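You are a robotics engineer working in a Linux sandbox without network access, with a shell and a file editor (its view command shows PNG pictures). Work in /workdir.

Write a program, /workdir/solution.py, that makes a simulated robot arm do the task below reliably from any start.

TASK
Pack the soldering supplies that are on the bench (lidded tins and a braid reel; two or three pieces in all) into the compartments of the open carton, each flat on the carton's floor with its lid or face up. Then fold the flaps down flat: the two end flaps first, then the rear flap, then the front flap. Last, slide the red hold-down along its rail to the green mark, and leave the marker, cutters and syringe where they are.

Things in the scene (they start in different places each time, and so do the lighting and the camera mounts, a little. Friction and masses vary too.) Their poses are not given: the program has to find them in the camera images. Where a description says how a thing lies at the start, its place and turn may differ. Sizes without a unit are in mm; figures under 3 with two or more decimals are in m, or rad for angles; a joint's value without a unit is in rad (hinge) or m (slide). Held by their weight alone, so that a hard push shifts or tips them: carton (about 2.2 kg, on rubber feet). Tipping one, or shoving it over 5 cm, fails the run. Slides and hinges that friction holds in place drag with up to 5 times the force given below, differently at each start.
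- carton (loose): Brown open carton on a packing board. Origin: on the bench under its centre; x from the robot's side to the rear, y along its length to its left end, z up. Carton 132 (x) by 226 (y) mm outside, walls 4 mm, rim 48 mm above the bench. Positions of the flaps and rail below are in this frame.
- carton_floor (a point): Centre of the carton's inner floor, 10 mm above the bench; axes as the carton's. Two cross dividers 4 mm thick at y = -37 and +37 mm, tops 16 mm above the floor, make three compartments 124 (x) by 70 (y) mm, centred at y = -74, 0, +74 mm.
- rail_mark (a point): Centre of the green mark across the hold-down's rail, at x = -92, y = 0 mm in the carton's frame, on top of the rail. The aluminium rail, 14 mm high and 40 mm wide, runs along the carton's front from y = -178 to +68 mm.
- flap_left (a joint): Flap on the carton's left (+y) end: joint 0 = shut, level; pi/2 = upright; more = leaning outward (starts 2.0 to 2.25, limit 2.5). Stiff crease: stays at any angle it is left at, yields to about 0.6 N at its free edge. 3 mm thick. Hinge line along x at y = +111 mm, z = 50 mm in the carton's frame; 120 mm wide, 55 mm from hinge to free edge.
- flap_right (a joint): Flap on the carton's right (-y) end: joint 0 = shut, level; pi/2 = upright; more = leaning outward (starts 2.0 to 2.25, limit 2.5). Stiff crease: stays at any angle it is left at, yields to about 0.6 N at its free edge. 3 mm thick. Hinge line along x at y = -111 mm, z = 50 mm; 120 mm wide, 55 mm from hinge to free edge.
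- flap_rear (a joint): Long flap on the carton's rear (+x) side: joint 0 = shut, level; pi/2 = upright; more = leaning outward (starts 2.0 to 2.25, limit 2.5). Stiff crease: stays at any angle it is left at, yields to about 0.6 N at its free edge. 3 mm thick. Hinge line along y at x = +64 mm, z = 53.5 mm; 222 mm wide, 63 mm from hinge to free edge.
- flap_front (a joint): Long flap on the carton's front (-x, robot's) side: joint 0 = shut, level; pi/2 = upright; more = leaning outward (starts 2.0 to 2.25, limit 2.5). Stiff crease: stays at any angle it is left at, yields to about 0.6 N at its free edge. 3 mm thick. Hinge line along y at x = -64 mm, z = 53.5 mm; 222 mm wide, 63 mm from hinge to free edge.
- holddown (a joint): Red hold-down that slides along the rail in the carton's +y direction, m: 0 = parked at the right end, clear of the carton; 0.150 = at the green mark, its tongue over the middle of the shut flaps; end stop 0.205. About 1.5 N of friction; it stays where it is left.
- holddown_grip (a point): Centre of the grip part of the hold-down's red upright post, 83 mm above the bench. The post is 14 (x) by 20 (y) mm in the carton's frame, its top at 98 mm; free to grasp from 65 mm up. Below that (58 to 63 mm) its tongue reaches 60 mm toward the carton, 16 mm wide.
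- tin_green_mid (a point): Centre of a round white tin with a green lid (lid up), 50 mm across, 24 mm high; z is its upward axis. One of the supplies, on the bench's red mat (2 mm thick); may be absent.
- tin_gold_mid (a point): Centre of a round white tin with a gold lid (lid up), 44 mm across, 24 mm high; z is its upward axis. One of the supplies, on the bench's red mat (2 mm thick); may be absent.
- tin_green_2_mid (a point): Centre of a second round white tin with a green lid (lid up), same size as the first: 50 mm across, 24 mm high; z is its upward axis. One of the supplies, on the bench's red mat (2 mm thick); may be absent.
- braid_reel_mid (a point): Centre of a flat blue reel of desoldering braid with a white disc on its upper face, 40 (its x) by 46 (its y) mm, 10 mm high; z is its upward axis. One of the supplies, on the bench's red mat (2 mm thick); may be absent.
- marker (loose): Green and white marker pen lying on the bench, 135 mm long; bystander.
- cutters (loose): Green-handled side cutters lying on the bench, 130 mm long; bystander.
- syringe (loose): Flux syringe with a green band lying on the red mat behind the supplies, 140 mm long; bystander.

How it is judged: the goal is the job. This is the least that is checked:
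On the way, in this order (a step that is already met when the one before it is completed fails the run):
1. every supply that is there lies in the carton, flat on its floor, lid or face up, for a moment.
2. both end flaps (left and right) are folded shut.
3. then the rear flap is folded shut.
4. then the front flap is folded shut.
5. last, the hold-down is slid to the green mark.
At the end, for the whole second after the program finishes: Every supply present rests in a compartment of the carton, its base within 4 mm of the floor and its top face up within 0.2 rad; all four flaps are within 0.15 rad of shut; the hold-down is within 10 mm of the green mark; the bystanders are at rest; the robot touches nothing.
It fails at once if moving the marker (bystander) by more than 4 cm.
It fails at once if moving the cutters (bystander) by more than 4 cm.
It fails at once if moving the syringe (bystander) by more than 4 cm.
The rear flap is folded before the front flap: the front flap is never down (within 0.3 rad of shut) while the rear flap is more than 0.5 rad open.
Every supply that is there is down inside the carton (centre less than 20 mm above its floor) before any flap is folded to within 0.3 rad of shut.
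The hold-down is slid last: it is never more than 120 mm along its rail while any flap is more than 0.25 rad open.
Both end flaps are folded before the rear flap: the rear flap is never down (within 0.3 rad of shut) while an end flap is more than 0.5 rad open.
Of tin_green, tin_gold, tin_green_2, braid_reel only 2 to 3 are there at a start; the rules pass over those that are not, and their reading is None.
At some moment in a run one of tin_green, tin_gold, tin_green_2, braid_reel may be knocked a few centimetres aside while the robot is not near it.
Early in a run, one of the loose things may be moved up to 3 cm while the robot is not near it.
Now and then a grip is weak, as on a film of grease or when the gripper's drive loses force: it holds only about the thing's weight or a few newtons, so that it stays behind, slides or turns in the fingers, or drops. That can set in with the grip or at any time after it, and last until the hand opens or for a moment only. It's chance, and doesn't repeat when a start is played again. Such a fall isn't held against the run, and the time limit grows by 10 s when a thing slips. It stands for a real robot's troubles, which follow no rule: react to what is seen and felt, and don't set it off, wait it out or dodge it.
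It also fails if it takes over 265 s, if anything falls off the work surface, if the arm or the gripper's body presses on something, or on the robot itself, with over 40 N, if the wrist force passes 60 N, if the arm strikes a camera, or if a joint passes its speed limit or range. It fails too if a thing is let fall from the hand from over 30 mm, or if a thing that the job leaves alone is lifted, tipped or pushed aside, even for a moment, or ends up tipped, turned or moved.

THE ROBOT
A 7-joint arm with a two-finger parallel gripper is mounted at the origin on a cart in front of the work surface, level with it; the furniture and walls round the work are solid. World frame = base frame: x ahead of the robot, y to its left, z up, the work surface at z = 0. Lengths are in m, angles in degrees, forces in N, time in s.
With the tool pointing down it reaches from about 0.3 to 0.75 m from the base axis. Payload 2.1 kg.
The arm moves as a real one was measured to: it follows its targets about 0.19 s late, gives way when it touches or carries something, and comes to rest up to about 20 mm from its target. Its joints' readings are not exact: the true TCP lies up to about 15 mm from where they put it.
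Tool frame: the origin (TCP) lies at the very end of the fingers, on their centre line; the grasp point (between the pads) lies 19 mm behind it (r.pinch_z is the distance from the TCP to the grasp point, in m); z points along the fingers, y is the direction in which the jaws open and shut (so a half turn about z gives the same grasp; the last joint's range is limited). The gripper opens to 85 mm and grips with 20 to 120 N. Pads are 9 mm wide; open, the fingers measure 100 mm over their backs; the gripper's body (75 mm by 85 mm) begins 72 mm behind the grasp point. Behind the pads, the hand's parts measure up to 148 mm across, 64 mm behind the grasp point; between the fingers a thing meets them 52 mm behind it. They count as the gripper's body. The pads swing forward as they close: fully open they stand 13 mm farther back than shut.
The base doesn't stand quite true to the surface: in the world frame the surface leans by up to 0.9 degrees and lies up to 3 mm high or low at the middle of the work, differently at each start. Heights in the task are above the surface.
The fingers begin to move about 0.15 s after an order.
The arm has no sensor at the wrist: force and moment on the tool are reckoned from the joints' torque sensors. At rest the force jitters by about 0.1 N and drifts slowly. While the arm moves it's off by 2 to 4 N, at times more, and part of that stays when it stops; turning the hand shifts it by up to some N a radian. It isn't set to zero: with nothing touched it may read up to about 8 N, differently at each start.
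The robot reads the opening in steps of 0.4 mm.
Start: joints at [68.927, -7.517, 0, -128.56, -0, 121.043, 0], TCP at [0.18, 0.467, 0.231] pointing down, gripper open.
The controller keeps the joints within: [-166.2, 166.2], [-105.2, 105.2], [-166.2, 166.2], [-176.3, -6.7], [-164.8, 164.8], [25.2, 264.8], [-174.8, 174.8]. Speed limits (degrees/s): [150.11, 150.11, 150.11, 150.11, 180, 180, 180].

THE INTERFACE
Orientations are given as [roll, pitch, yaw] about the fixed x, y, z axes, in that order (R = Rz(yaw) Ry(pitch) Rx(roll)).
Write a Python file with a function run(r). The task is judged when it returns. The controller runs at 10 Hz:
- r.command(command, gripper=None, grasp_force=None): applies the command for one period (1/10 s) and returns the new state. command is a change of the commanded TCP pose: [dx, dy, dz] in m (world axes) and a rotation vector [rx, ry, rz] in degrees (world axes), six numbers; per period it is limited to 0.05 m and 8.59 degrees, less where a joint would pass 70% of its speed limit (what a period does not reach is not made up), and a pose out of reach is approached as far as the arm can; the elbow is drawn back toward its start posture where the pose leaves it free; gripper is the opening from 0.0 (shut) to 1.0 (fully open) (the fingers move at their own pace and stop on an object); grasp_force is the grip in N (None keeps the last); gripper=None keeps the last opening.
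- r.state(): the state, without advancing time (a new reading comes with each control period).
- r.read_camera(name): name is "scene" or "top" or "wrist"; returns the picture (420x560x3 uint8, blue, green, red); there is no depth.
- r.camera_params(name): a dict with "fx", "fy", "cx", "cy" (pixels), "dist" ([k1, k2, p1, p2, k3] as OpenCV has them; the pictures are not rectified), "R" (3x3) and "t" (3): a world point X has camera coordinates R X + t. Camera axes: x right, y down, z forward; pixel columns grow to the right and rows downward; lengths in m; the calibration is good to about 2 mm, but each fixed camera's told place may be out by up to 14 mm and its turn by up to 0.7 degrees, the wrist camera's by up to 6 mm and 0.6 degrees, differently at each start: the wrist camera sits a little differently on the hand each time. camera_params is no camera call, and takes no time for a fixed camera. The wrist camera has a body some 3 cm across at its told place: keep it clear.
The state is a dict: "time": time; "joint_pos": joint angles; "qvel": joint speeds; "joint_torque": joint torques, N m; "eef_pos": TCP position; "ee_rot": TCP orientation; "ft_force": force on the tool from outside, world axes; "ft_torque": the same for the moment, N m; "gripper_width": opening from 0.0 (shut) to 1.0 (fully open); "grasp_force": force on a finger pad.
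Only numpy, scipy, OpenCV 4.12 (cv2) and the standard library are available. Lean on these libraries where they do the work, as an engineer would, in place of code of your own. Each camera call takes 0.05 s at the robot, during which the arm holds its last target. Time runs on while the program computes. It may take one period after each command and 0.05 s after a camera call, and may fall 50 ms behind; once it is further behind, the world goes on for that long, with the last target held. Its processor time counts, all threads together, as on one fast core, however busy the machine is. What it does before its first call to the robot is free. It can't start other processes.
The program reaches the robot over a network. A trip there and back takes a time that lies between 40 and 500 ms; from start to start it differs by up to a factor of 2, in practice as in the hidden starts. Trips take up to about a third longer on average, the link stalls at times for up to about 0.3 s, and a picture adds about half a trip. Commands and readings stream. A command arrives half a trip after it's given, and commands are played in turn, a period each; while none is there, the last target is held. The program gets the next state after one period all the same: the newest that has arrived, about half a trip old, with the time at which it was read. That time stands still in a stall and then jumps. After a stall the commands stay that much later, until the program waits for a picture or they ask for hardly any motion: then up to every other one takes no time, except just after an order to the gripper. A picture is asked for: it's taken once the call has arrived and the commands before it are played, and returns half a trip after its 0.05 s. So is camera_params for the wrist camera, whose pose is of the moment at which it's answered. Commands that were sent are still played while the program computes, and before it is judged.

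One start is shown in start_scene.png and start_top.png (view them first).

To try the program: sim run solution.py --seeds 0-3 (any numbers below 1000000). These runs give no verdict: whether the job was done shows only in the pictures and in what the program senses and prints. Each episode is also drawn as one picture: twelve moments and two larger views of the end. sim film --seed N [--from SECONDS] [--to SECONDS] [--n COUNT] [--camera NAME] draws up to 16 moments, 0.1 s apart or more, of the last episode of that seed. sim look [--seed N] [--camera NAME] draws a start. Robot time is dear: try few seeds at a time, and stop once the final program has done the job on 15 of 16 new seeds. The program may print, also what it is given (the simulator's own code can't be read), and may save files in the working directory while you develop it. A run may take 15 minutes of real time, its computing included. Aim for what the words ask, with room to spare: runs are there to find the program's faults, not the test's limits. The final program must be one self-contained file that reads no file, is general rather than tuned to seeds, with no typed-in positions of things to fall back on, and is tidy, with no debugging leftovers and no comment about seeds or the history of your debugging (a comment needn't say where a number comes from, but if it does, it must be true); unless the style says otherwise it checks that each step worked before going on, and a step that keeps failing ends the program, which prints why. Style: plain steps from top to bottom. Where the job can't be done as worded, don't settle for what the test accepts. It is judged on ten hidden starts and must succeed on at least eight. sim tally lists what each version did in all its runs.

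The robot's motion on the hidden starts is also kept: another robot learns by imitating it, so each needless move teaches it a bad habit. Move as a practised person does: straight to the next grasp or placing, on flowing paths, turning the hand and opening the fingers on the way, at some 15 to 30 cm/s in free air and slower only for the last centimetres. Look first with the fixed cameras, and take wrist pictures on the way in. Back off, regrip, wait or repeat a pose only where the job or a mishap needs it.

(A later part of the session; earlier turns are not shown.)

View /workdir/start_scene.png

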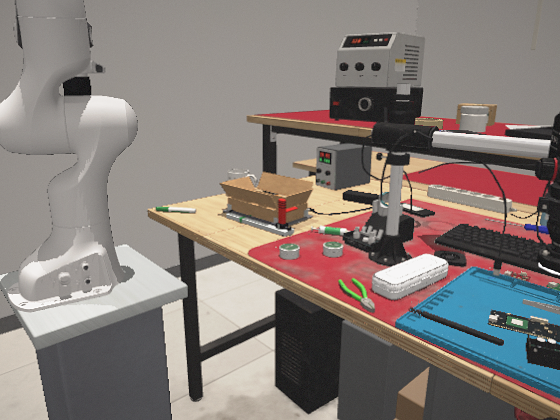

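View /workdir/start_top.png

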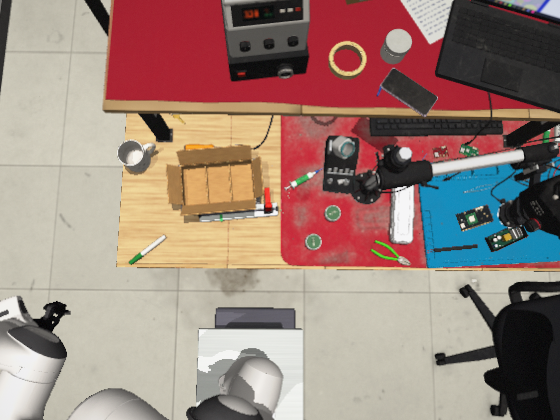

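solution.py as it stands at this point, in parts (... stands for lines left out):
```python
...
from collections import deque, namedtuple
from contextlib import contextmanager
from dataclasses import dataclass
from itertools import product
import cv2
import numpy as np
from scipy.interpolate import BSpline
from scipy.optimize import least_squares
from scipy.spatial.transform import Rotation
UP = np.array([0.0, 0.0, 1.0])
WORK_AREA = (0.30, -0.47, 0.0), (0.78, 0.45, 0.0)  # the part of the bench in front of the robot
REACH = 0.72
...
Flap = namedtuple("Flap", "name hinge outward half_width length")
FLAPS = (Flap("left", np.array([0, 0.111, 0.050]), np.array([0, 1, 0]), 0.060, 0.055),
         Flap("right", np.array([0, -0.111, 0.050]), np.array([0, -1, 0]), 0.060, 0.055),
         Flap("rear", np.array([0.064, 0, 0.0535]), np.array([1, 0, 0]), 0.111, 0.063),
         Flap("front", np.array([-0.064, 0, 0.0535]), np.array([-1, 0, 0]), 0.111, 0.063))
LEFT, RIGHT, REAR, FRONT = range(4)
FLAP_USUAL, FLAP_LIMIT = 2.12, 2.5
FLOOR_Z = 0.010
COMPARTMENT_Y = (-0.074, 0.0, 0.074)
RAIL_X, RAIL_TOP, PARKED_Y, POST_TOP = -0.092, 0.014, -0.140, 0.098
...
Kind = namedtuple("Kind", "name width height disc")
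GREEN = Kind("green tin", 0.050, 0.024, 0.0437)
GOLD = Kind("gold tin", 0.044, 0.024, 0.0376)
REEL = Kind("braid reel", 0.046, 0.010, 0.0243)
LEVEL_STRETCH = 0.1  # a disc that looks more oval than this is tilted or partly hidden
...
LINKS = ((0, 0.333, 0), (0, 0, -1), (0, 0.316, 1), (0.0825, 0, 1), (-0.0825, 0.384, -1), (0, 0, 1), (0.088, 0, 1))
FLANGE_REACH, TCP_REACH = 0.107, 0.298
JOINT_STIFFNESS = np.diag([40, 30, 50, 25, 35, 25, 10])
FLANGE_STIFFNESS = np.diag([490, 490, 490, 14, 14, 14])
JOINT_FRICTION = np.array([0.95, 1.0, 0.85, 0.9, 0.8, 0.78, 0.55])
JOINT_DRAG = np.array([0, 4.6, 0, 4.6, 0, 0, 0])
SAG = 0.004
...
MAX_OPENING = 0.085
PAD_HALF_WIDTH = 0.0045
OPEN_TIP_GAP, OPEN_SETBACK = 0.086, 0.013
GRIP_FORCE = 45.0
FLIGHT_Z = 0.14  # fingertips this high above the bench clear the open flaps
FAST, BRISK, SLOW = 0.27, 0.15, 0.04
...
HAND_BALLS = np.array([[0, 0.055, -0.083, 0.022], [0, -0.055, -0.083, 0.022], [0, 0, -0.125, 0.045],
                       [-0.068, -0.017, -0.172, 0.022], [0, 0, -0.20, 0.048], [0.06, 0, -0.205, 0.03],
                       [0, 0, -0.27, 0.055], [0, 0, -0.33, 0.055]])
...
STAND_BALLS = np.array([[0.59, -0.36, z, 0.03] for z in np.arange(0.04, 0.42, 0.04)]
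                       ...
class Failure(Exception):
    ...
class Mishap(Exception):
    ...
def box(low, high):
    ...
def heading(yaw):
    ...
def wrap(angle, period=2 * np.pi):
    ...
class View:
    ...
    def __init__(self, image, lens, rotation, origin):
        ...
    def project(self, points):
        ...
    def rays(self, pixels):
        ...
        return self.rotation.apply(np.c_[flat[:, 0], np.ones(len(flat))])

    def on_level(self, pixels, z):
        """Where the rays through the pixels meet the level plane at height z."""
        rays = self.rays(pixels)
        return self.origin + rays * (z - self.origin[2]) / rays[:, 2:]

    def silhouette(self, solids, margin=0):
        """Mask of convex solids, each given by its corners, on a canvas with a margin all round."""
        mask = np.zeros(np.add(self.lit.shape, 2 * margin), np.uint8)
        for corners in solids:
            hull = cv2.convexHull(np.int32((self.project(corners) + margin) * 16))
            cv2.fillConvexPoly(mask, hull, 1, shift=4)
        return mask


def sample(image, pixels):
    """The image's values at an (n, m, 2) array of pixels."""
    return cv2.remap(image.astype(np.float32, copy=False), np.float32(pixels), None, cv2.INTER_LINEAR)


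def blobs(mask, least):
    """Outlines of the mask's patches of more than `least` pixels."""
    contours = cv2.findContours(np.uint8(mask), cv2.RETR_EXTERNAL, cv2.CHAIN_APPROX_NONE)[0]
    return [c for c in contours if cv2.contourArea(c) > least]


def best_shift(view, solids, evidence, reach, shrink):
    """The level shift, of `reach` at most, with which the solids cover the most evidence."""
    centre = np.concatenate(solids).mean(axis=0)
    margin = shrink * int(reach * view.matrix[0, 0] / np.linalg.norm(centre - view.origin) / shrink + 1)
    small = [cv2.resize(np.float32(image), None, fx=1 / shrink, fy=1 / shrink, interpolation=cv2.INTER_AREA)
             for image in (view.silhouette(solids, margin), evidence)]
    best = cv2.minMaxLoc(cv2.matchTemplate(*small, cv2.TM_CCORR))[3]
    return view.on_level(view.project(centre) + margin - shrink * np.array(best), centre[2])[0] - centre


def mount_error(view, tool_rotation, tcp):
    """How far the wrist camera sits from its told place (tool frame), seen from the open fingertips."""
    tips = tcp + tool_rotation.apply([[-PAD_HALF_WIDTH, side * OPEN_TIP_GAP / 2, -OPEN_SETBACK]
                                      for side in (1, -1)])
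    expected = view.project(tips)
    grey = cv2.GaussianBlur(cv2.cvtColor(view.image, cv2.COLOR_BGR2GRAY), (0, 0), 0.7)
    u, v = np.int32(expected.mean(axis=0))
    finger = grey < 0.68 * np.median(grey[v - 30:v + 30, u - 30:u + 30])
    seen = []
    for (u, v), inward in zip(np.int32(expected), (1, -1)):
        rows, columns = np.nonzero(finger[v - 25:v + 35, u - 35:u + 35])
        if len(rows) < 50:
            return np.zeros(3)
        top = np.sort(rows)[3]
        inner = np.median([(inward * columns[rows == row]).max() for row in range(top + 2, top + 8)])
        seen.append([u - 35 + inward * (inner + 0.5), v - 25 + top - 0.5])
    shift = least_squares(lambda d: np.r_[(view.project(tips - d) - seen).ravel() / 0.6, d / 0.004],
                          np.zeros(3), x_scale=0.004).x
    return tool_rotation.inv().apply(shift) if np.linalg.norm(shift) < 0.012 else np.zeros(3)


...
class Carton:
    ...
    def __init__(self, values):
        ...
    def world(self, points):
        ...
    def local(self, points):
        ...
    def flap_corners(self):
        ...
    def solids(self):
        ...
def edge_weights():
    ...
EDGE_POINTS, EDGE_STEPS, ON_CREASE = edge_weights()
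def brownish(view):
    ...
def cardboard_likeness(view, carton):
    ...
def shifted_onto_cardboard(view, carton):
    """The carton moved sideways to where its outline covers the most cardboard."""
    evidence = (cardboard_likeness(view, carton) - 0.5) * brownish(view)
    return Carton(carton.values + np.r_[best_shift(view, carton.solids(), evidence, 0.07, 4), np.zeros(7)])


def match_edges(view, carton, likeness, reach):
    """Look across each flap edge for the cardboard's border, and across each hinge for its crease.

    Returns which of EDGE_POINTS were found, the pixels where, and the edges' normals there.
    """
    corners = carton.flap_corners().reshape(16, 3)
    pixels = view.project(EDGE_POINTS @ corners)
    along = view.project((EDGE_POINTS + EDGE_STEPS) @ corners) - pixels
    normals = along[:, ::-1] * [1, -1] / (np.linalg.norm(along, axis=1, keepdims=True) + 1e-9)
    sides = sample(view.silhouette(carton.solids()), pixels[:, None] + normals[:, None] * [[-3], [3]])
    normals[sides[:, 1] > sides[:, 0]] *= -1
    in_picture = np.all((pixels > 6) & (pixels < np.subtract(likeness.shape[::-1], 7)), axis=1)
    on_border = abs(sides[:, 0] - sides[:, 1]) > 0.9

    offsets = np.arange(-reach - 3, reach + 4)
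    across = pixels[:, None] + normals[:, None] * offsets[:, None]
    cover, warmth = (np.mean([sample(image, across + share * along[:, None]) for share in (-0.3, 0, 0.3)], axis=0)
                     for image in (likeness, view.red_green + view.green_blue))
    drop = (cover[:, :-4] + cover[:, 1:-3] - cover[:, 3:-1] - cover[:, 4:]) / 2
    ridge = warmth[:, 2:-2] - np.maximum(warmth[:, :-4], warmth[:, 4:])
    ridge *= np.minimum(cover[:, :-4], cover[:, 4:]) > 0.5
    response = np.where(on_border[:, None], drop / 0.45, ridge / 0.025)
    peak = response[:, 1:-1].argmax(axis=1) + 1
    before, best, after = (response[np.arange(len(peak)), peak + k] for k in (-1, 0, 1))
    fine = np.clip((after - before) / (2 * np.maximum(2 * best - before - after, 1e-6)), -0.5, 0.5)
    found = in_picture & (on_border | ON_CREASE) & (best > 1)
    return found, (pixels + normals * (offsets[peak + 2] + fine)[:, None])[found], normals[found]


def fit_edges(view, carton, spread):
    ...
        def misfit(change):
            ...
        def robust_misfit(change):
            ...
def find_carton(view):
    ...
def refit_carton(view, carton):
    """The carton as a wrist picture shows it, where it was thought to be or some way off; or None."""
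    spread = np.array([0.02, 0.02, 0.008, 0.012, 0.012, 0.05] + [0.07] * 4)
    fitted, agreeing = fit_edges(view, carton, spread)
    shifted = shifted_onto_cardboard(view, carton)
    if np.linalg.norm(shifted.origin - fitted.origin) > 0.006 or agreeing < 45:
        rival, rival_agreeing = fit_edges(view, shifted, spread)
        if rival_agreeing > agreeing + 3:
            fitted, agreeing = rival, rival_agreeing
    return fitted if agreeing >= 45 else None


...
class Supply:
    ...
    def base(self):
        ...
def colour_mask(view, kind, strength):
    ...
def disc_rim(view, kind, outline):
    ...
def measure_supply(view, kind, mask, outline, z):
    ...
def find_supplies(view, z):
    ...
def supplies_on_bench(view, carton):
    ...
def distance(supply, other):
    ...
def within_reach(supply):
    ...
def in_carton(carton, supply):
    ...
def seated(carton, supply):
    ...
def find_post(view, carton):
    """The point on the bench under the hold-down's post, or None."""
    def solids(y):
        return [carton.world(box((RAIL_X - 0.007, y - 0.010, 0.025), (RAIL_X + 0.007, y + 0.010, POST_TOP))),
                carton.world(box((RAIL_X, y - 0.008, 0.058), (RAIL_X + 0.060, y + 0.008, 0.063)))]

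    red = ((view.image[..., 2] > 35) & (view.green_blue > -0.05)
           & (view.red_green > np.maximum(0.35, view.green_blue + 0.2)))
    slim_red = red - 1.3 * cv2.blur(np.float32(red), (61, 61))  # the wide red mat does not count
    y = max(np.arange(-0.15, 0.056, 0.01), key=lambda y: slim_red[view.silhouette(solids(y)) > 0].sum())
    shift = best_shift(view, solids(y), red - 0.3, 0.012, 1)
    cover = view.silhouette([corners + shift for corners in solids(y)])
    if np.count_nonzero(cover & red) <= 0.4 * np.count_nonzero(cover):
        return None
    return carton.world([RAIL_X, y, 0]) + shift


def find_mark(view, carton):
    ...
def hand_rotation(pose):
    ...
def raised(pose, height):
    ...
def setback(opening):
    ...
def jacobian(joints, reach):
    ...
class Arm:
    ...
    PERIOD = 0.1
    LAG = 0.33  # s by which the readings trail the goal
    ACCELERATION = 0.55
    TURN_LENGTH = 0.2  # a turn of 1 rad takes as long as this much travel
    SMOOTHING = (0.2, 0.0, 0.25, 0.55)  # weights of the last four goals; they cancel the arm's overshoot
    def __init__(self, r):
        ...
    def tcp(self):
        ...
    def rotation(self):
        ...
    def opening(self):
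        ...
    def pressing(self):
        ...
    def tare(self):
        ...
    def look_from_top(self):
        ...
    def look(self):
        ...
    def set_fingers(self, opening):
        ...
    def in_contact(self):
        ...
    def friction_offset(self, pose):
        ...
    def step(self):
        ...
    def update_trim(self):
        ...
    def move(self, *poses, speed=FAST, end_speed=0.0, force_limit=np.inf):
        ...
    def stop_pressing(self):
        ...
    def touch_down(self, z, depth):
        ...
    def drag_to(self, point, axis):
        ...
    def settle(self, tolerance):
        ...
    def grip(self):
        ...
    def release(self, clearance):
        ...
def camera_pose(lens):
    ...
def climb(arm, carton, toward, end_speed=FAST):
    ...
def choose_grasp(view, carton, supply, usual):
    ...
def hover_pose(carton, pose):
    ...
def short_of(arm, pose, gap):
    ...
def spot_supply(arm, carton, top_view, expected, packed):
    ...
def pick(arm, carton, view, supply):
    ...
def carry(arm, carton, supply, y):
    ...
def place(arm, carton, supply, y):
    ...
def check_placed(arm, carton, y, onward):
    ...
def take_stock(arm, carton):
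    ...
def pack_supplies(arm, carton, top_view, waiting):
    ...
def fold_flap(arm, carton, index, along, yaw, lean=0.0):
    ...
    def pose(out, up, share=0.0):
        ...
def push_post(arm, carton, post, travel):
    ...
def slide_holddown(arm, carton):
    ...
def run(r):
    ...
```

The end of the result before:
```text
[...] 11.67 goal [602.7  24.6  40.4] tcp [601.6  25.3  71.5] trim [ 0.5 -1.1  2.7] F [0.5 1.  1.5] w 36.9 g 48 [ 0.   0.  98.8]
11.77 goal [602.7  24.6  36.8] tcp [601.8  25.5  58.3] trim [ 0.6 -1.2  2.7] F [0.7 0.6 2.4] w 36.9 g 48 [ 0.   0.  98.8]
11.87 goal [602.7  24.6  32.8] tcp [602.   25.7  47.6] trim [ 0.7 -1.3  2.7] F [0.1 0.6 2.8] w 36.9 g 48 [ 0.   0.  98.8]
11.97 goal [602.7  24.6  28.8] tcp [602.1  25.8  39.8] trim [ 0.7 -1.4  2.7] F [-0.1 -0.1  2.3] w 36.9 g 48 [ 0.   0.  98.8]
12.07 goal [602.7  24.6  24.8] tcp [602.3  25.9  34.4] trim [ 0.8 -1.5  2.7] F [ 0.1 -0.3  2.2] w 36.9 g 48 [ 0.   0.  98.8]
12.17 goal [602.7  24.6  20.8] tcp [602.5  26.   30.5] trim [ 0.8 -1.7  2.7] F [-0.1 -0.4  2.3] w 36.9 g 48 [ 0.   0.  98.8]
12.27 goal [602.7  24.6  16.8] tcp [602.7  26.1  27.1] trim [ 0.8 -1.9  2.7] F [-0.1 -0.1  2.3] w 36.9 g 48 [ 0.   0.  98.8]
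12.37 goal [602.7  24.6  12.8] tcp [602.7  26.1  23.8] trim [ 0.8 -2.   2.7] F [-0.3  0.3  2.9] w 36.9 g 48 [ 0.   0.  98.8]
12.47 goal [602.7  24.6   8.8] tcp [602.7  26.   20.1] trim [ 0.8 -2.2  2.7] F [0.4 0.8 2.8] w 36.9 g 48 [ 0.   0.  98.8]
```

```bash
cd /workdir && cat show.py; cat dv.py; python3 show.py 103 p 3 15; ls d
```

View /workdir/m.png

```text
import sys,pickle,numpy as np,cv2
from dv import *
import solution as S
np.set_printoptions(precision=1,suppress=True,linewidth=220)
def load(n): return pickle.load(open(f'd/r_{n}.pkl','rb'))
def view(l):
    K=l['K'];return S.View(l['im'],dict(fx=K[0,0],fy=K[1,1],cx=K[0,2],cy=K[1,2],dist=l['dist']),Ro.from_quat(l['q']),l['o'])
if __name__=='__main__':
    L=load(sys.argv[1])
    if sys.argv[2]=='p':
        ims=[];a,b=(float(x) for x in sys.argv[3:5]) if len(sys.argv)>3 else (1,999)
        for l in L['looks']:
            if a<=l['a']['time']<=b:
                im=l['im'].copy();cv2.putText(im,'%.1f'%l['a']['time'],(5,410),0,.8,(0,255,255),2);ims.append(im)
        cv2.imwrite('m.png',grid(ims,min(len(ims),3 if len(ims)<10 else 4)))
    else:
        for g,c,tr,s in L['steps']:
            if float(sys.argv[3])<=s['time']<=float(sys.argv[4]): print('%.2f'%s['time'],'goal',g[:3]*1000,'tcp',s['eef_pos']*1000,'trim',tr*1000,'F',s['ft_force'],'w %.1f g %.0f'%(s['gripper_width']*85,s['grasp_force']),np.degrees(g[3:]))
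import numpy as np,cv2
from scipy.spatial.transform import Rotation as Ro
def mk(S,p,im): return S.View(im,p,Ro.from_matrix(p['R'].T),-p['R'].T@p['t'])
def draw(S,v,c=None,sup=(),k=2):
    im=cv2.resize(v.image,None,fx=k,fy=k,interpolation=cv2.INTER_CUBIC)
    f=lambda p:np.int32((p+.5)*k-.5)
    if c is not None:
        for q in c.flap_corners(): cv2.polylines(im,[f(v.project(q))],True,(255,255,0),1)
        fo,px,n=S.match_edges(v,c,S.cardboard_likeness(v,c),3)
        for p in px: cv2.circle(im,tuple(map(int,f(p))),2,(0,0,255),-1)
    for s in sup:
        p=tuple(map(int,f(v.project(s.top))));cv2.circle(im,p,3,(255,0,255),-1);cv2.putText(im,s.kind.name[:3],p,0,.5,(0,255,255),1)
    return im
def grid(ims,n):
    ims=list(ims)
    while len(ims)%n: ims.append(ims[0]*0)
    return np.vstack([np.hstack(ims[i:i+n]) for i in range(0,len(ims),n)])
p_00.pkl
p_01.pkl
p_02.pkl
p_03.pkl
p_04.pkl
p_05.pkl
p_06.pkl
p_07.pkl
p_08.pkl
p_09.pkl
p_10.pkl
p_11.pkl
p_12.pkl
p_13.pkl
p_14.pkl
p_15.pkl
probe.pkl
r_0.pkl
r_1.pkl
r_10.pkl
r_103.pkl
r_11.pkl
r_12.pkl
r_13.pkl
r_14.pkl
r_15.pkl
r_2.pkl
r_3.pkl
r_4.pkl
r_5.pkl
r_6.pkl
r_7.pkl
r_8.pkl
r_9.pkl
```

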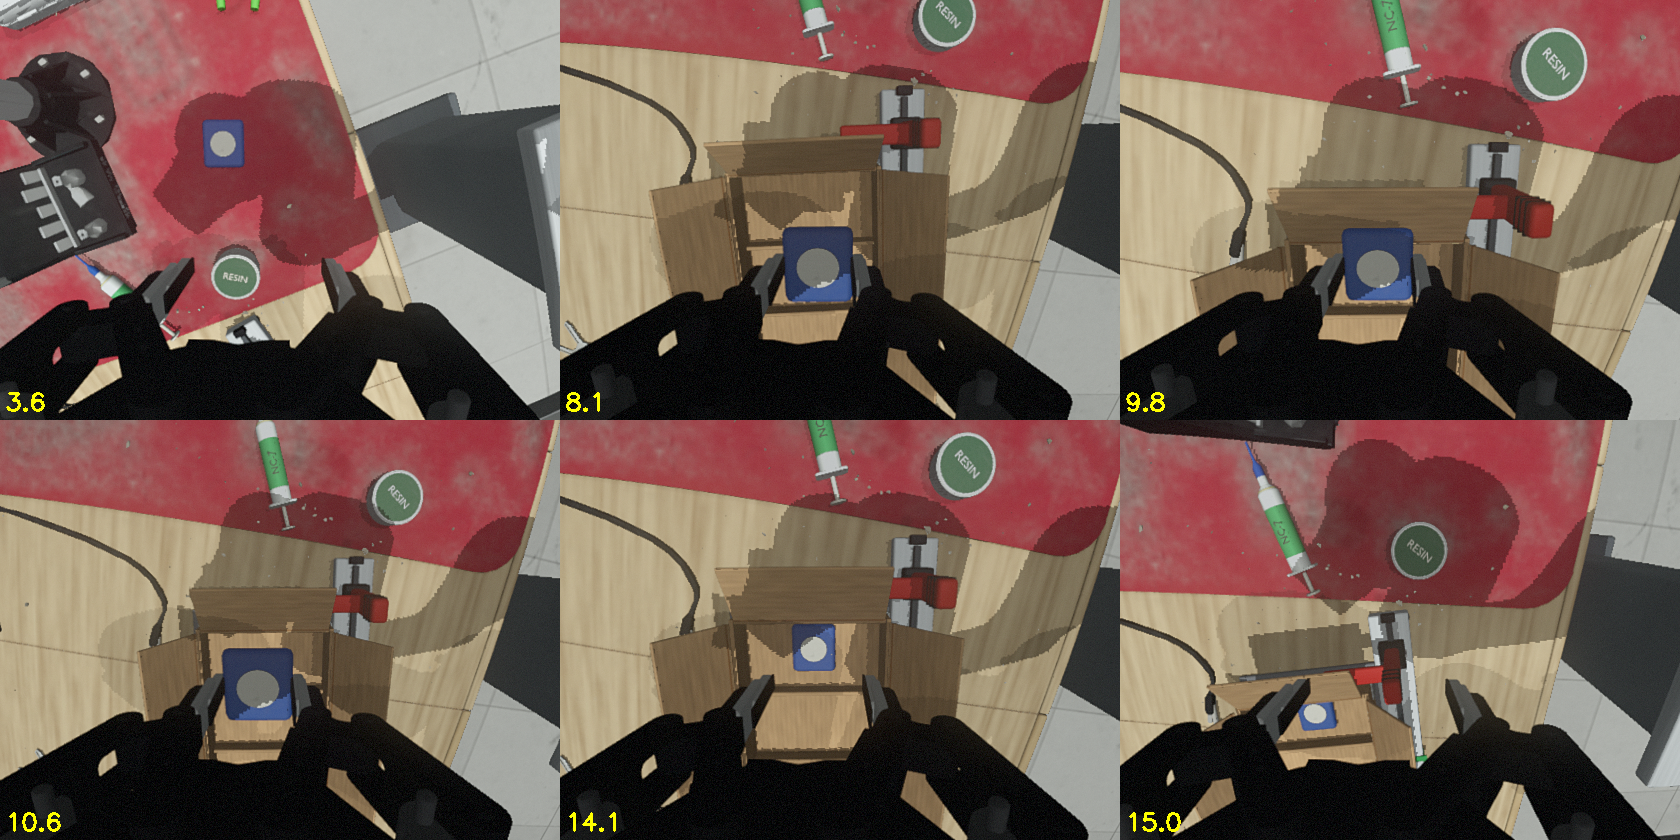

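```bash
cd /workdir && cat > like.py <<'E'
from show import *
L=load(103);l=[l for l in L['looks'] if abs(l['a']['time']-8.1)<.2][0];v=view(l)
c=S.Carton([.5854,.1356,0,0,0,.175,2.02,2.06,2.05,2.18])
lk=S.cardboard_likeness(v,c)
g=lambda a:cv2.cvtColor(np.uint8(np.clip(a,0,1)*255),cv2.COLOR_GRAY2BGR)
t=S.Carton([.591,.101,0,0,0,.154,2.02,2.06,2.05,2.18])
cv2.imwrite('m.png',grid([draw(S,v,c,k=1),g(lk),g((v.red_green+v.green_blue)),draw(S,v,t,k=1)],2))
E
python3 like.py; grep -n "fit_edges" all.txt | grep -o 'n=[0-9]*' | cut -c3- | sort -n | tr '\n' ' '
```

View /workdir/m.png

```text
0 0 27 28 34 34 39 44 51 53 56 61 62 63 64 66 78 80 81 86 86 88 88 90 92 93 95 96 99 104 117 123 126 134 140 141 141 148 155 155 159
```

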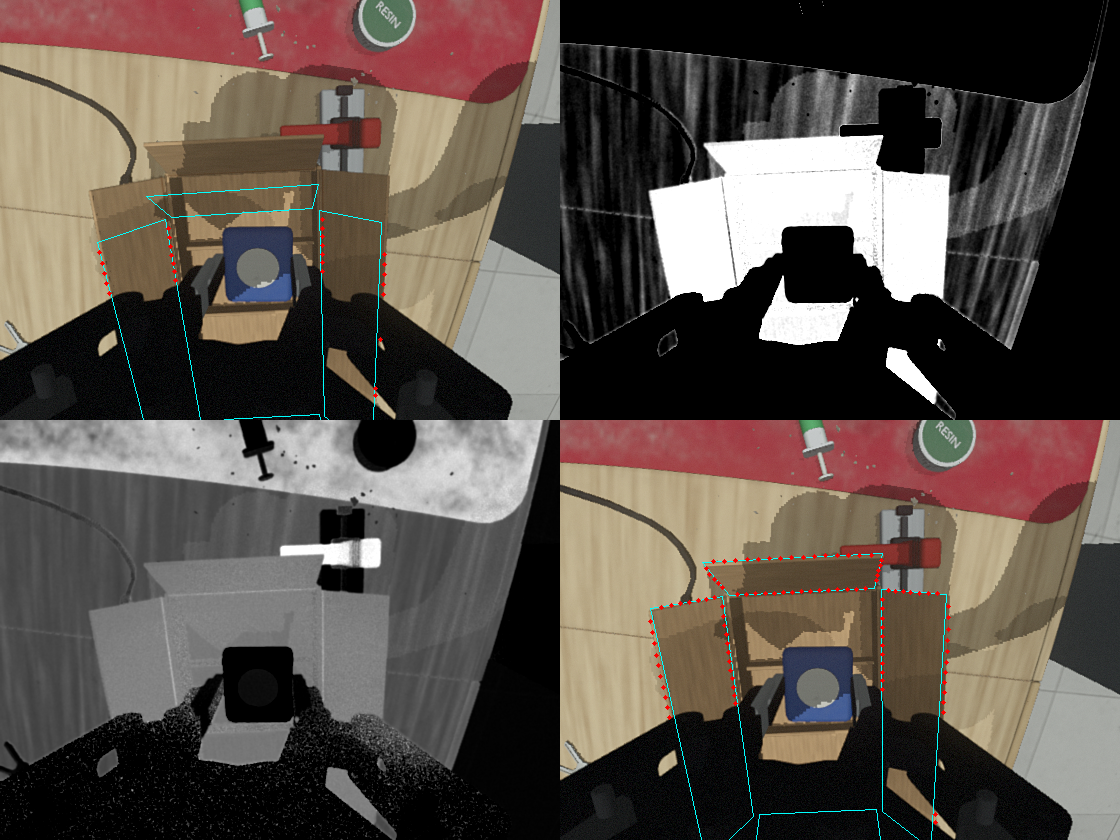

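```bash
cd /workdir && cp solution.py old_sol.py && python3 - <<'E'
s=open('p1.py').read()
a=s.index('def best_shift');b=s.index('def mount_error')
s=s[:a]+'''def best_shift(view, solids, evidence, z, reach, cell):
    """The level shift, of `reach` at most, with which the solids cover the most evidence.

    They are compared on a grid at height z, where a shift hardly changes the solids' outline.
    """
    eye = view.origin
    shadows = [eye[:2] + (corners - eye)[:, :2] * (eye[2] - z) / (eye[2] - corners[:, 2:]) for corners in solids]
    low, high = np.concatenate(shadows).min(axis=0), np.concatenate(shadows).max(axis=0)
    margin, (columns, rows) = round(reach / cell), np.int32((high - low) / cell) + 2
    cover = convex_mask((rows, columns), [(shadow - low) / cell for shadow in shadows])
    cells = np.dstack(np.meshgrid(np.arange(-margin, columns + margin), np.arange(-margin, rows + margin), 0))
    seen = sample(evidence, view.project(np.r_[low, z] + cell * cells))
    best = cv2.minMaxLoc(cv2.matchTemplate(seen, np.float32(cover), cv2.TM_CCORR))[3]
    return np.r_[cell * (np.array(best) - margin), 0]


'''+s[b:]
a=s.index('    def silhouette');b=s.index('def sample')
s=s[:a]+'''    def silhouette(self, solids):
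        """Mask of convex solids, each given by its corners."""
        return convex_mask(self.lit.shape, [self.project(corners) for corners in solids])


def convex_mask(shape, point_sets):
    mask = np.zeros(shape, np.uint8)
    for points in point_sets:
        cv2.fillConvexPoly(mask, cv2.convexHull(np.int32(points * 16)), 1, shift=4)
    return mask


'''+s[b:]
s=s.replace('''    return Carton(carton.values + np.r_[best_shift(view, carton.solids(), evidence, 0.07, 4), np.zeros(7)])
''','''    shift = best_shift(view, carton.solids(), evidence, carton.origin[2] + 0.09, 0.06, 0.003)
    return Carton(carton.values + np.r_[shift, np.zeros(7)])
''')
open('p1.py','w').write(s)
s=open('p2.py').read()
s=s.replace("best_shift(view, solids(y), red - 0.3, 0.012, 1)","best_shift(view, solids(y), red - 0.3, carton.origin[2] + 0.07, 0.012, 0.0008)")
open('p2.py','w').write(s)
E
cat p1.py p2.py > solution.py
cat > refit_test.py <<'E'
from show import *
import old_sol as O, time,glob,sys
rng=np.random.default_rng(0)
res={'old':[],'new':[]};T={'old':0,'new':0}
for f in sorted(glob.glob('d/r_*.pkl')):
    n=f[4:-4];L=load(n)
    top=[l for l in L['looks'] if l['cam']=='top'][0]
    c0=S.find_carton(view(top)); o0=O.find_carton(O.View(top['im'],dict(fx=top['K'][0,0],fy=top['K'][1,1],cx=top['K'][0,2],cy=top['K'][1,2],dist=top['dist']),Ro.from_quat(top['q']),top['o']))
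    if abs(c0.values-o0.values)[:2].max()>.001: print('top differs',n,(c0.values-o0.values)*1000)
    # pictures taken while carrying
    pics=[l for l in L['looks'] if l['cam']=='wrist' and l['a']['grasp_force']>20 and l['a']['eef_pos'][2]>.12]
    fits=[]
    for l in pics:
        v=view(l);fits.append(S.fit_edges(v,S.refit_carton(v,c0) or c0,np.array([0.02, 0.02, 0.008, 0.012, 0.012, 0.05] + [0.07] * 4)))
    print(n,[(np.round((c.origin-c0.origin)*1000).tolist(),round(c.yaw-c0.yaw,3),int(k)) for c,k in fits])
    for l,(t,k) in zip(pics,fits):
        v=view(l);K=l['K'];vo=O.View(l['im'],dict(fx=K[0,0],fy=K[1,1],cx=K[0,2],cy=K[1,2],dist=l['dist']),Ro.from_quat(l['q']),l['o'])
        for i in range(6):
            a=rng.uniform(0,6.28);d=rng.uniform(.01,.045)
            g=c0.values.copy();g[:2]=t.origin[:2]+d*np.r_[np.cos(a),np.sin(a)];g[2]=t.origin[2]+rng.normal()*.005;g[5]=t.yaw+rng.normal()*.04
            for name,M,vv in(('old',O,vo),('new',S,v)):
                t0=time.process_time();r=M.refit_carton(vv,M.Carton(g));T[name]+=time.process_time()-t0
                y=t.local(l['a']['eef_pos'])[1];y=min(S.COMPARTMENT_Y,key=lambda q:abs(q-y));p=[0,y,.01]
                e=np.nan if r is None else np.linalg.norm((r.world(p)-t.world(p))[:2])*1000
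                res[name].append(e)
                if name=='new' and not e<5: print('   bad',n,'%.1f'%l['a']['time'],e,(g-t.values)[[0,1,2,5]]*1000)
for k,e in res.items():
    e=np.array(e);print(k,len(e),'none',np.isnan(e).sum(),'>5',(e>5).sum(),'>10',(e>10).sum(),'median',np.nanmedian(e),'ms',T[k]/len(e)*1000)
E
OMP_NUM_THREADS=1 python3 refit_test.py
```

```text
0 [([-3.0, -5.0, 8.0], np.float64(0.003), 65), ([-2.0, -5.0, 7.0], np.float64(-0.005), 112), ([-1.0, -7.0, 7.0], np.float64(-0.001), 128)]
1 [([16.0, -26.0, 3.0], np.float64(-0.014), 89), ([15.0, -28.0, 2.0], np.float64(-0.015), 130)]
10 [([5.0, -15.0, 4.0], np.float64(-0.008), 124)]
103 [([6.0, -36.0, 2.0], np.float64(-0.021), 99), ([8.0, -53.0, 1.0], np.float64(-0.02), 57), ([5.0, -36.0, 1.0], np.float64(-0.021), 139)]
   bad 103 10.6 18.01037180507829 [21.  -0.7  5.3  1.9]
   bad 103 10.6 18.0218405380005 [ 12.7 -30.9   3.1  -6.1]
   bad 103 10.6 18.02119933085557 [-16.9 -30.7   3.1  -8. ]
   bad 103 10.6 18.02252552523271 [ 25.  -15.9  -2.4  55.6]
11 [([24.0, -8.0, 0.0], np.float64(-0.017), 76), ([25.0, -7.0, -1.0], np.float64(-0.018), 111)]
12 [([5.0, -23.0, 4.0], np.float64(-0.011), 95), ([5.0, -22.0, 3.0], np.float64(-0.012), 128)]
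13 [([-9.0, -21.0, 2.0], np.float64(-0.011), 142), ([-8.0, -22.0, 4.0], np.float64(-0.011), 88)]
14 [([9.0, -27.0, 2.0], np.float64(-0.024), 125)]
15 [([7.0, -12.0, -0.0], np.float64(-0.029), 56), ([5.0, -14.0, 1.0], np.float64(-0.022), 75)]
2 [([-6.0, -14.0, 4.0], np.float64(-0.016), 87), ([-8.0, -16.0, 4.0], np.float64(-0.015), 133)]
3 [([5.0, -1.0, 3.0], np.float64(-0.019), 80), ([6.0, -0.0, 3.0], np.float64(-0.022), 113)]
4 [([5.0, 2.0, 6.0], np.float64(-0.004), 77), ([6.0, 2.0, 5.0], np.float64(-0.009), 116)]
5 [([6.0, -5.0, 4.0], np.float64(-0.014), 62), ([5.0, -17.0, 7.0], np.float64(-0.013), 83)]
6 [([5.0, -10.0, 5.0], np.float64(-0.022), 90), ([6.0, -10.0, 5.0], np.float64(-0.024), 120)]
7 [([0.0, -12.0, 8.0], np.float64(-0.013), 85), ([2.0, -11.0, 8.0], np.float64(-0.016), 128)]
8 [([4.0, -4.0, 2.0], np.float64(-0.02), 89), ([5.0, -3.0, 1.0], np.float64(-0.019), 122), ([3.0, -4.0, 2.0], np.float64(-0.016), 78)]
9 [([-9.0, -17.0, 1.0], np.float64(-0.008), 82), ([-9.0, -17.0, 1.0], np.float64(-0.007), 123)]
old 210 none 6 >5 11 >10 10 median 0.15704773673142192 ms 55.54778809047627
new 210 none 0 >5 4 >10 4 median 0.15658106663420535 ms 53.7994012619046
```

```bash
cd /workdir && cat > like.py <<'E'
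from show import *
ims=[]
for n in (5,15,0):
    L=load(n);c0=S.find_carton(view([l for l in L['looks'] if l['cam']=='top'][0]))
    pics=[l for l in L['looks'] if l['cam']=='wrist' and l['a']['grasp_force']>20 and l['a']['eef_pos'][2]>.12]
    for l in pics[:2]:
        v=view(l);c=S.refit_carton(v,c0);print(n,l['b']['time'],l['a']['time'],l['b']['eef_pos']*1000,l['a']['eef_pos']*1000,(c.values-c0.values)*1000)
        ims.append(draw(S,v,c,k=1))
cv2.imwrite('m.png',grid(ims[::2]+ims[1::2],3))
E
python3 like.py
```

View /workdir/m.png

```text
5 7.625 7.7417 [540.3 -14.4 139.4] [545.4   5.7 136.5] [  5.9  -4.6   4.8  -0.4  -1.5 -13.5   0.  102.   59.1  43.9]
5 24.175 24.3 [536.8 142.8 141.9] [543.  157.7 141.2] [  5.1  -5.1   6.9   3.9  -0.7 -12.6   4.3   4.2  37.7  31.7]
15 26.5917 26.7083 [542.   -1.6 143.4] [551.5  14.1 143.2] [  6.6 -12.6   0.2   4.6  -0.1 -29.1   0.   40.5  11.   30.3]
15 34.4583 34.575 [533.5 140.1 137.9] [535.5 159.2 137.3] [  5.  -10.9   2.7   6.3   1.  -21.8 -12.8   1.2   9.8   6.4]
0 7.5583 7.675 [537.5  16.4 138.5] [543.4  41.7 140. ] [ -2.8  -5.    7.1   0.9  -1.3   3.    0.  -11.4 -34.3  -3.1]
0 20.3417 20.4583 [539.6  83.3 154.6] [543.  108.  154.7] [ -1.8  -5.    6.5  -3.6  -1.9  -5.2   0.   -1.3 -13.1   8. ]
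```

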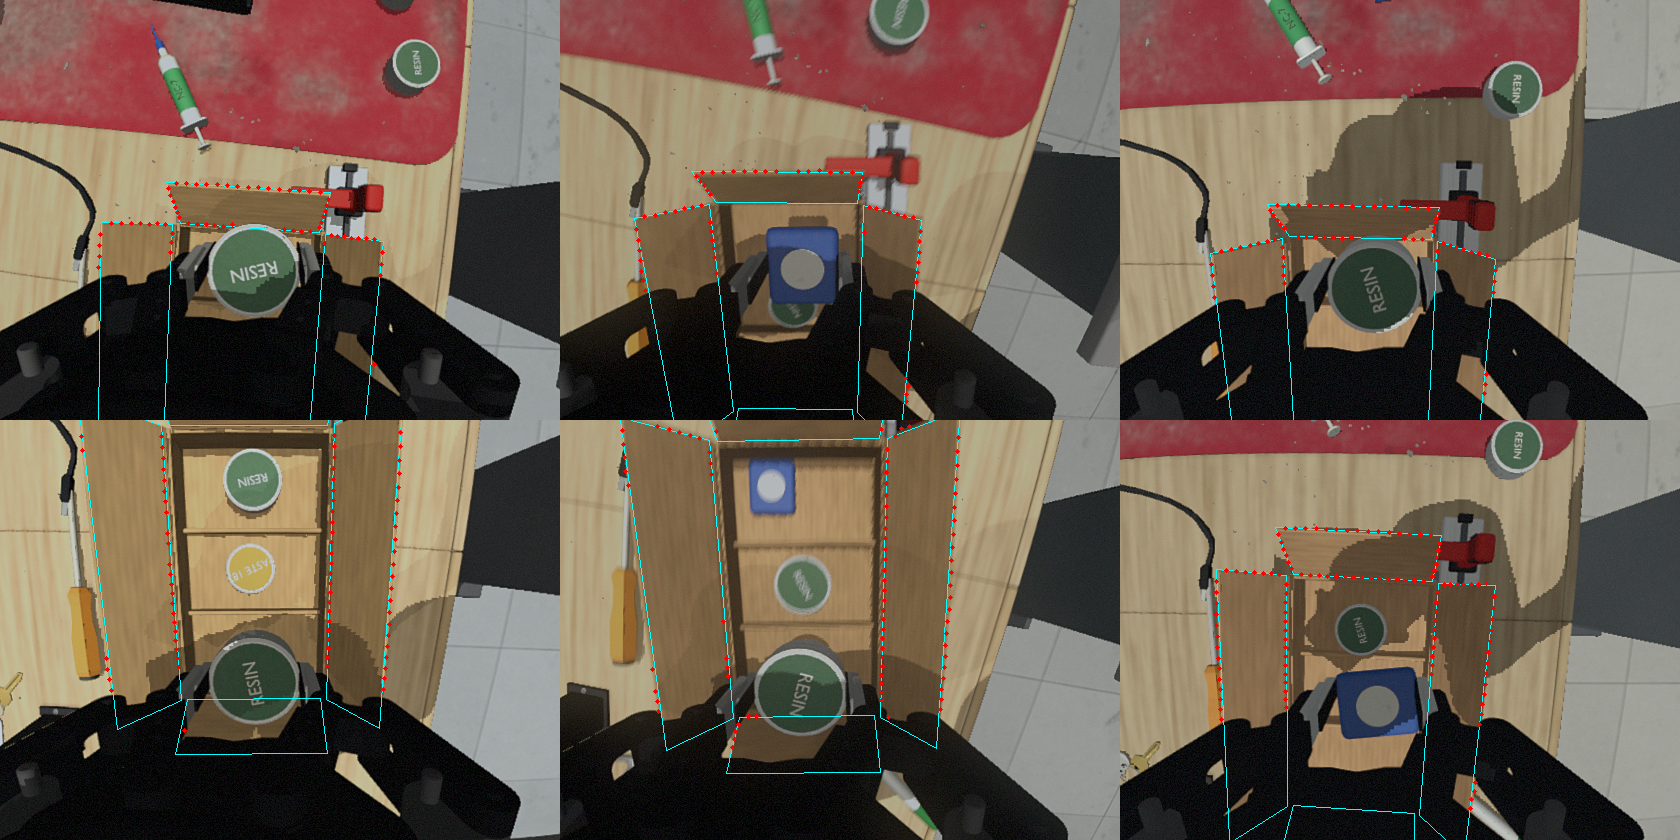

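```bash
cd /workdir && cp solution.py old_sol.py && python3 - <<'E'
s=open('p1.py').read()
s=s.replace('''    found = in_picture & (on_border | ON_CREASE) & (best > 1)
    return found, (pixels + normals * (offsets[peak + 2] + fine)[:, None])[found], normals[found]
''','''    pixels += normals * (offsets[peak + 2] + fine)[:, None]
    behind_hand = sample(view.lit, (pixels + 4 * normals)[:, None])[:, 0] < 0.5
    found = in_picture & (on_border | ON_CREASE) & (best > 1) & ~behind_hand
    return found, pixels[found], normals[found]
''')
open('p1.py','w').write(s)
E
cat p1.py p2.py > solution.py
cat > chain_test.py <<'E'
from show import *
import old_sol as O, time,glob,sys
def vw(M,l):
    K=l['K'];return M.View(l['im'],dict(fx=K[0,0],fy=K[1,1],cx=K[0,2],cy=K[1,2],dist=l['dist']),Ro.from_quat(l['q']),l['o'])
rng=np.random.default_rng(0);E={'old':[],'new':[]}
for f in sorted(glob.glob('d/r_*.pkl')):
    n=f[4:-4];L=load(n)
    top=[l for l in L['looks'] if l['cam']=='top'][0];c0=S.find_carton(view(top))
    W=[l for l in L['looks'] if l['cam']=='wrist'];pics=[]
    for a,b in zip(W,W[1:]):
        if a['a']['eef_pos'][2]>.12 and .03<a['a']['gripper_width']*.085<.05 and abs(c0.local(a['a']['eef_pos'])[0])<.04 and a['a']['grasp_force']>5: pics+=[a,b]
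    for name,M in(('old',O),('new',S)):
        c=M.Carton(c0.values);out=[];ref=None
        for i,l in enumerate(pics):
            v=vw(M,l);r=M.refit_carton(v,c)
            if r is None: out.append('None');continue
            if ref is None: ref=r
            ys=[]
            for k in range(3):
                q=M.refit_carton(v,M.Carton(c.values+np.r_[rng.normal(size=3)*.002,np.zeros(7)]))
                if q: ys.append(round(ref.local(q.origin)[1]*1000))
            E[name]+=ys if i else []
            out.append('%s%d:%.0f%s'%('cv'[i%2],round(c0.local(l['a']['eef_pos'])[1]*1000),ref.local(r.origin)[1]*1000,ys))
            if i%2==0:c=r
        print(n,name,*out)
for k,e in E.items(): e=abs(np.array(e));print(k,len(e),e.mean(),(e>5).sum(),(e>9).sum())
E
OMP_NUM_THREADS=1 python3 chain_test.py
```

```text
0 old c-109:0[0, 0, 0] v-70:-3[-3, -3, -3] c-43:0[0, 0, 0] v-22:-5[-5, -5, -5] c48:-2[-2, -2, -2] v89:-3[-3, -3, -3]
0 new c-109:0[0, 0, 0] v-70:-3[-3, -3, -3] c-43:0[0, 0, 0] v-22:-5[-5, -5, -5] c48:-2[-2, -2, -2] v89:-3[-3, -3, -3]
1 old c-90:0[0, 0, 0] v-127:-1[-1, -1, -1] c-42:-1[-1, -1, -1] v-5:-0[0, 0, 0]
1 new c-90:0[0, 0, 0] v-127:-1[-1, -1, -1] c-42:-1[-1, -1, -1] v-5:-0[0, 0, 0]
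10 old c-91:0[0, 0, 0] v-111:1[1, 1, 1] c-26:2[2, 2, 2] v5:4[4, 4, 4]
10 new c-91:0[0, 0, 0] v-111:1[1, 1, 1] c-26:2[2, 2, 2] v5:4[4, 4, 4]
103 old c-91:0[0, 0, 0] None c-143:-2[-2, -2, -2] v-129:1[-1, 1, 1] c-46:-1[-1, -1, -1] v-11:1[1, 1, 1]
103 new c-91:0[0, 0, 0] None c-143:-2[-2, -2, -2] v-129:1[1, 1, 1] c-46:-1[-1, -1, -1] v-11:1[1, 1, 1]
11 old c-83:0[0, 0, 0] v-99:-2[-2, -2, -2] c-21:1[1, 1, 1] v14:1[1, 1, 1]
11 new c-83:0[0, 0, 0] v-99:-2[-2, -2, -2] c-21:1[1, 1, 1] v14:1[1, 1, 1]
12 old c-84:0[0, 0, 0] v-112:-1[-1, -1, -1] c-38:-0[0, 0, 0] v-22:1[1, 1, 1]
12 new c-84:0[0, 0, 0] v-112:-1[-1, -1, -1] c-38:-0[0, 0, 0] v-22:1[1, 1, 1]
13 old c-10:0[0, 0, 0] v-23:2[2, 2, 2] c55:-1[-1, -1, -1] v83:1[1, 1, 1]
13 new c-10:0[0, 0, 0] v-23:2[2, 2, 2] c55:-1[-1, -1, -1] v83:1[1, 1, 1]
14 old c-18:0[0, 0, 0] v-43:-0[0, 0, 0] c31:-0[0, 0, 0] v43:2[2, 2, 2]
14 new c-18:0[0, 0, 0] v-43:-0[0, 0, 0] c31:0[0, 0, 0] v43:1[1, 1, 1]
15 old c-104:0[0, 0, 0] v-105:-3[-3, -3, -3] c41:-1[0, 2, -1] v82:-1[-1, -1, -1]
15 new c-104:0[0, 0, 0] v-105:-3[-3, -3, -3] c41:2[2, 2, 2] v82:-1[-1, -1, -1]
2 old c-90:0[0, 0, 0] v-120:-2[-2, -2, -2] c-28:-2[-2, -2, -2] v-32:-2[-2, -2, -2] c49:-1[-1, -1, -1] v79:-0[0, 0, 0]
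2 new c-90:0[0, 0, 0] v-120:-2[-2, -2, -2] c-28:-2[-2, -2, -2] v-32:-2[-2, -2, -2] c49:-1[-1, -1, -1] v79:-0[0, 0, 0]
3 old c-83:0[0, 0, 0] v-101:-0[0, 0, 0] c-19:0[0, 0, 0] v22:1[1, 1, 1]
3 new c-83:0[0, 0, 0] v-101:-0[0, 0, 0] c-19:0[0, 0, 0] v22:1[1, 1, 1]
4 old c-87:0[0, 0, 0] v-96:1[1, 1, 1] c-12:1[1, 1, 1] v27:2[2, 2, 2]
4 new c-87:0[0, 0, 0] v-96:1[1, 1, 1] c-12:1[1, 1, 1] v27:2[2, 2, 2]
5 old c-96:0[0, 0, 0] v-104:-0[0, 0, 0] c-18:-2[-2, -2, -2] v-21:-1[-1, -1, -1] c56:-13[-13, -13, -13] v93:1[1, 1, 1]
5 new c-96:0[0, 0, 0] v-104:-0[0, 0, 0] c-18:-1[-1, -1, -1] v-21:-1[-1, -1, -1] c56:6[0, 0, 0] v93:1[1, 1, 1]
6 old c-83:0[0, 0, 0] v-98:0[0, 0, 0] c-20:-0[0, 0, 0] v19:1[1, 1, 1]
6 new c-83:0[0, 0, 0] v-98:0[0, 0, 0] c-20:-0[0, 0, 0] v19:1[1, 1, 1]
7 old c-87:0[0, 0, 0] v-104:1[1, 1, 1] c-14:1[1, 0, 1] v10:2[2, 2, 2]
7 new c-87:0[0, 0, 0] v-104:1[1, 1, 1] c-14:1[1, 1, 1] v10:2[2, 2, 2]
8 old c-83:0[0, 0, 0] v-95:-1[-1, -1, -1] c-20:0[0, 0, 0] v-16:-0[0, 0, 0] c63:0[0, 0, 0] v90:1[1, 1, 1]
8 new c-83:0[0, 0, 0] v-95:-1[-1, -1, -1] c-20:0[0, 0, 0] v-16:-0[0, 0, 0] c63:-0[0, 0, 0] v90:1[1, 1, 1]
9 old c-93:0[0, 0, 0] v-110:-2[-2, -2, -2] c-34:-1[-1, -1, -1] v-35:-2[-2, -2, -2] c39:-1[0, -1, -1] v73:-0[0, 0, 0]
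9 new c-93:0[0, 0, 0] v-110:-2[-2, -2, -2] c-34:-1[-1, -1, -1] v-35:-2[-2, -2, -2] c39:-0[0, 0, 0] v73:-0[0, 0, 0]
old 186 1.3763440860215055 3 3
new 186 1.1451612903225807 0 0
```

```bash
cd /workdir && sed -i 's/if rival_agreeing > agreeing + 3:/if rival_agreeing > 1.15 * agreeing:/' p1.py && cat p1.py p2.py > solution.py
OMP_NUM_THREADS=1 python3 chain_test.py | grep -e '^5 ' -e '^103' -e '^old' -e '^new' ; OMP_NUM_THREADS=1 python3 refit_test.py | grep -e bad -e '^old' -e '^new' -e top
cat > post_test.py <<'E'
from show import *
import glob,time
for f in sorted(glob.glob('d/r_*.pkl')):
    n=f[4:-4];L=load(n)
    c=S.find_carton(view([l for l in L['looks'] if l['cam']=='top'][0]))
    W=[l for l in L['looks'] if l['cam']=='wrist']
    for a in W:
        if a['a']['eef_pos'][2]>.12 and .03<a['a']['gripper_width']*.085<.05 and abs(c.local(a['a']['eef_pos'])[0])<.04 and a['a']['grasp_force']>5: c=S.refit_carton(view(a),c) or c
    o=[]
    for l in W[-2:]:
        v=view(l);t=time.process_time();p=S.find_post(v,c);t=time.process_time()-t;m=S.find_mark(v,c)
        o+=[None if p is None else np.round(c.local(p)[:2]*1000,1).tolist(),None if m is None else round(c.local(m)[1]*1000,1)]
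    print(n,o,'%.0f ms'%(t*1000))
E
OMP_NUM_THREADS=1 python3 post_test.py
```

```bash
cd /workdir && OMP_NUM_THREADS=1 timeout 1500 python3 stress.py 2>&1 | tail -25
```

```text
103 old c-91:0[0, 0, 0] None c-143:-2[-2, -2, -2] v-129:1[-1, 1, 1] c-46:-1[-1, -1, -1] v-11:1[1, 1, 1]
103 new c-91:0[0, 0, 0] None c-143:-2[-2, -2, -2] v-129:1[1, 1, 1] c-46:-1[-1, -1, -1] v-11:1[1, 1, 1]
5 old c-96:0[0, 0, 0] v-104:-0[0, 0, 0] c-18:-2[-2, -2, -2] v-21:-1[-1, -1, -1] c56:-13[-13, -13, -13] v93:1[1, 1, 1]
5 new c-96:0[0, 0, 0] v-104:-0[0, 0, 0] c-18:-1[-1, -1, -1] v-21:-1[-1, -1, -1] c56:6[0, 0, 0] v93:1[1, 1, 1]
old 186 1.3763440860215055 3 3
new 186 1.1451612903225807 0 0
   bad 103 10.6 18.030859051490978 [21.  -0.7  5.3  1.9]
   bad 103 10.6 18.0456487433923 [ 12.7 -30.9   3.1  -6.1]
   bad 103 10.6 18.041920169663296 [-16.9 -30.7   3.1  -8. ]
   bad 103 10.6 18.044295631051835 [ 25.  -15.9  -2.4  55.6]
   bad 5 24.3 5.954084140418504 [ 31.2 -18.5  -1.  -26.6]
old 210 none 0 >5 10 >10 10 median 0.15113701875613653 ms 55.410766761904746
new 210 none 0 >5 5 >10 4 median 0.1569887168732201 ms 53.00991251904754
0 [[-92.0, -140.8], None, None, None] 12 ms
1 [[-93.6, -133.2], np.float64(2.1), [-92.8, 2.4], np.float64(2.2)] 8 ms
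10 [[-92.8, -139.9], np.float64(2.6), [-92.3, 4.1], np.float64(2.9)] 7 ms
103 [[-92.1, -135.1], np.float64(3.9), [-92.4, 2.5], np.float64(4.2)] 7 ms
11 [[-93.7, -149.3], np.float64(-0.3), [-92.7, -0.9], np.float64(0.8)] 8 ms
12 [[-93.7, -141.5], None, None, None] 8 ms
13 [[-94.6, -145.6], np.float64(3.6), [-93.7, 9.4], np.float64(4.3)] 7 ms
14 [[-94.5, -136.1], np.float64(1.1), [-94.3, 5.9], np.float64(2.3)] 7 ms
15 [[-94.7, -147.1], np.float64(-5.5), [-91.0, -3.4], np.float64(-3.1)] 8 ms
2 [[-94.8, -134.3], np.float64(2.0), [-94.0, 3.8], np.float64(2.8)] 7 ms
3 [[-94.2, -136.7], np.float64(-0.1), [-95.9, 1.0], np.float64(6.3)] 7 ms
4 [[-93.1, -136.9], np.float64(2.8), [-93.6, -0.1], np.float64(3.2)] 7 ms
5 [[-95.1, -146.7], np.float64(-5.1), [-93.7, -2.3], np.float64(-2.7)] 7 ms
6 [[-93.6, -143.2], np.float64(2.1), [-92.0, 3.2], np.float64(2.8)] 7 ms
7 [[-92.5, -143.3], np.float64(4.2), [-92.4, 4.8], np.float64(3.9)] 7 ms
8 [[-92.1, -145.1], np.float64(1.6), [-90.2, 1.4], np.float64(2.5)] 7 ms
9 [[-95.2, -142.5], np.float64(2.2), [-94.5, 3.2], np.float64(2.5)] 7 ms
```

```text
14 22.6917 veil carton None
15 26.7083 veil carton None
720 Counter({('bright', 'braid reel'): 2, ('veil', 'green tin'): 2, ('dark', 'green tin'): 1}) 0.024234771728515625 0.015232326267482518
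```

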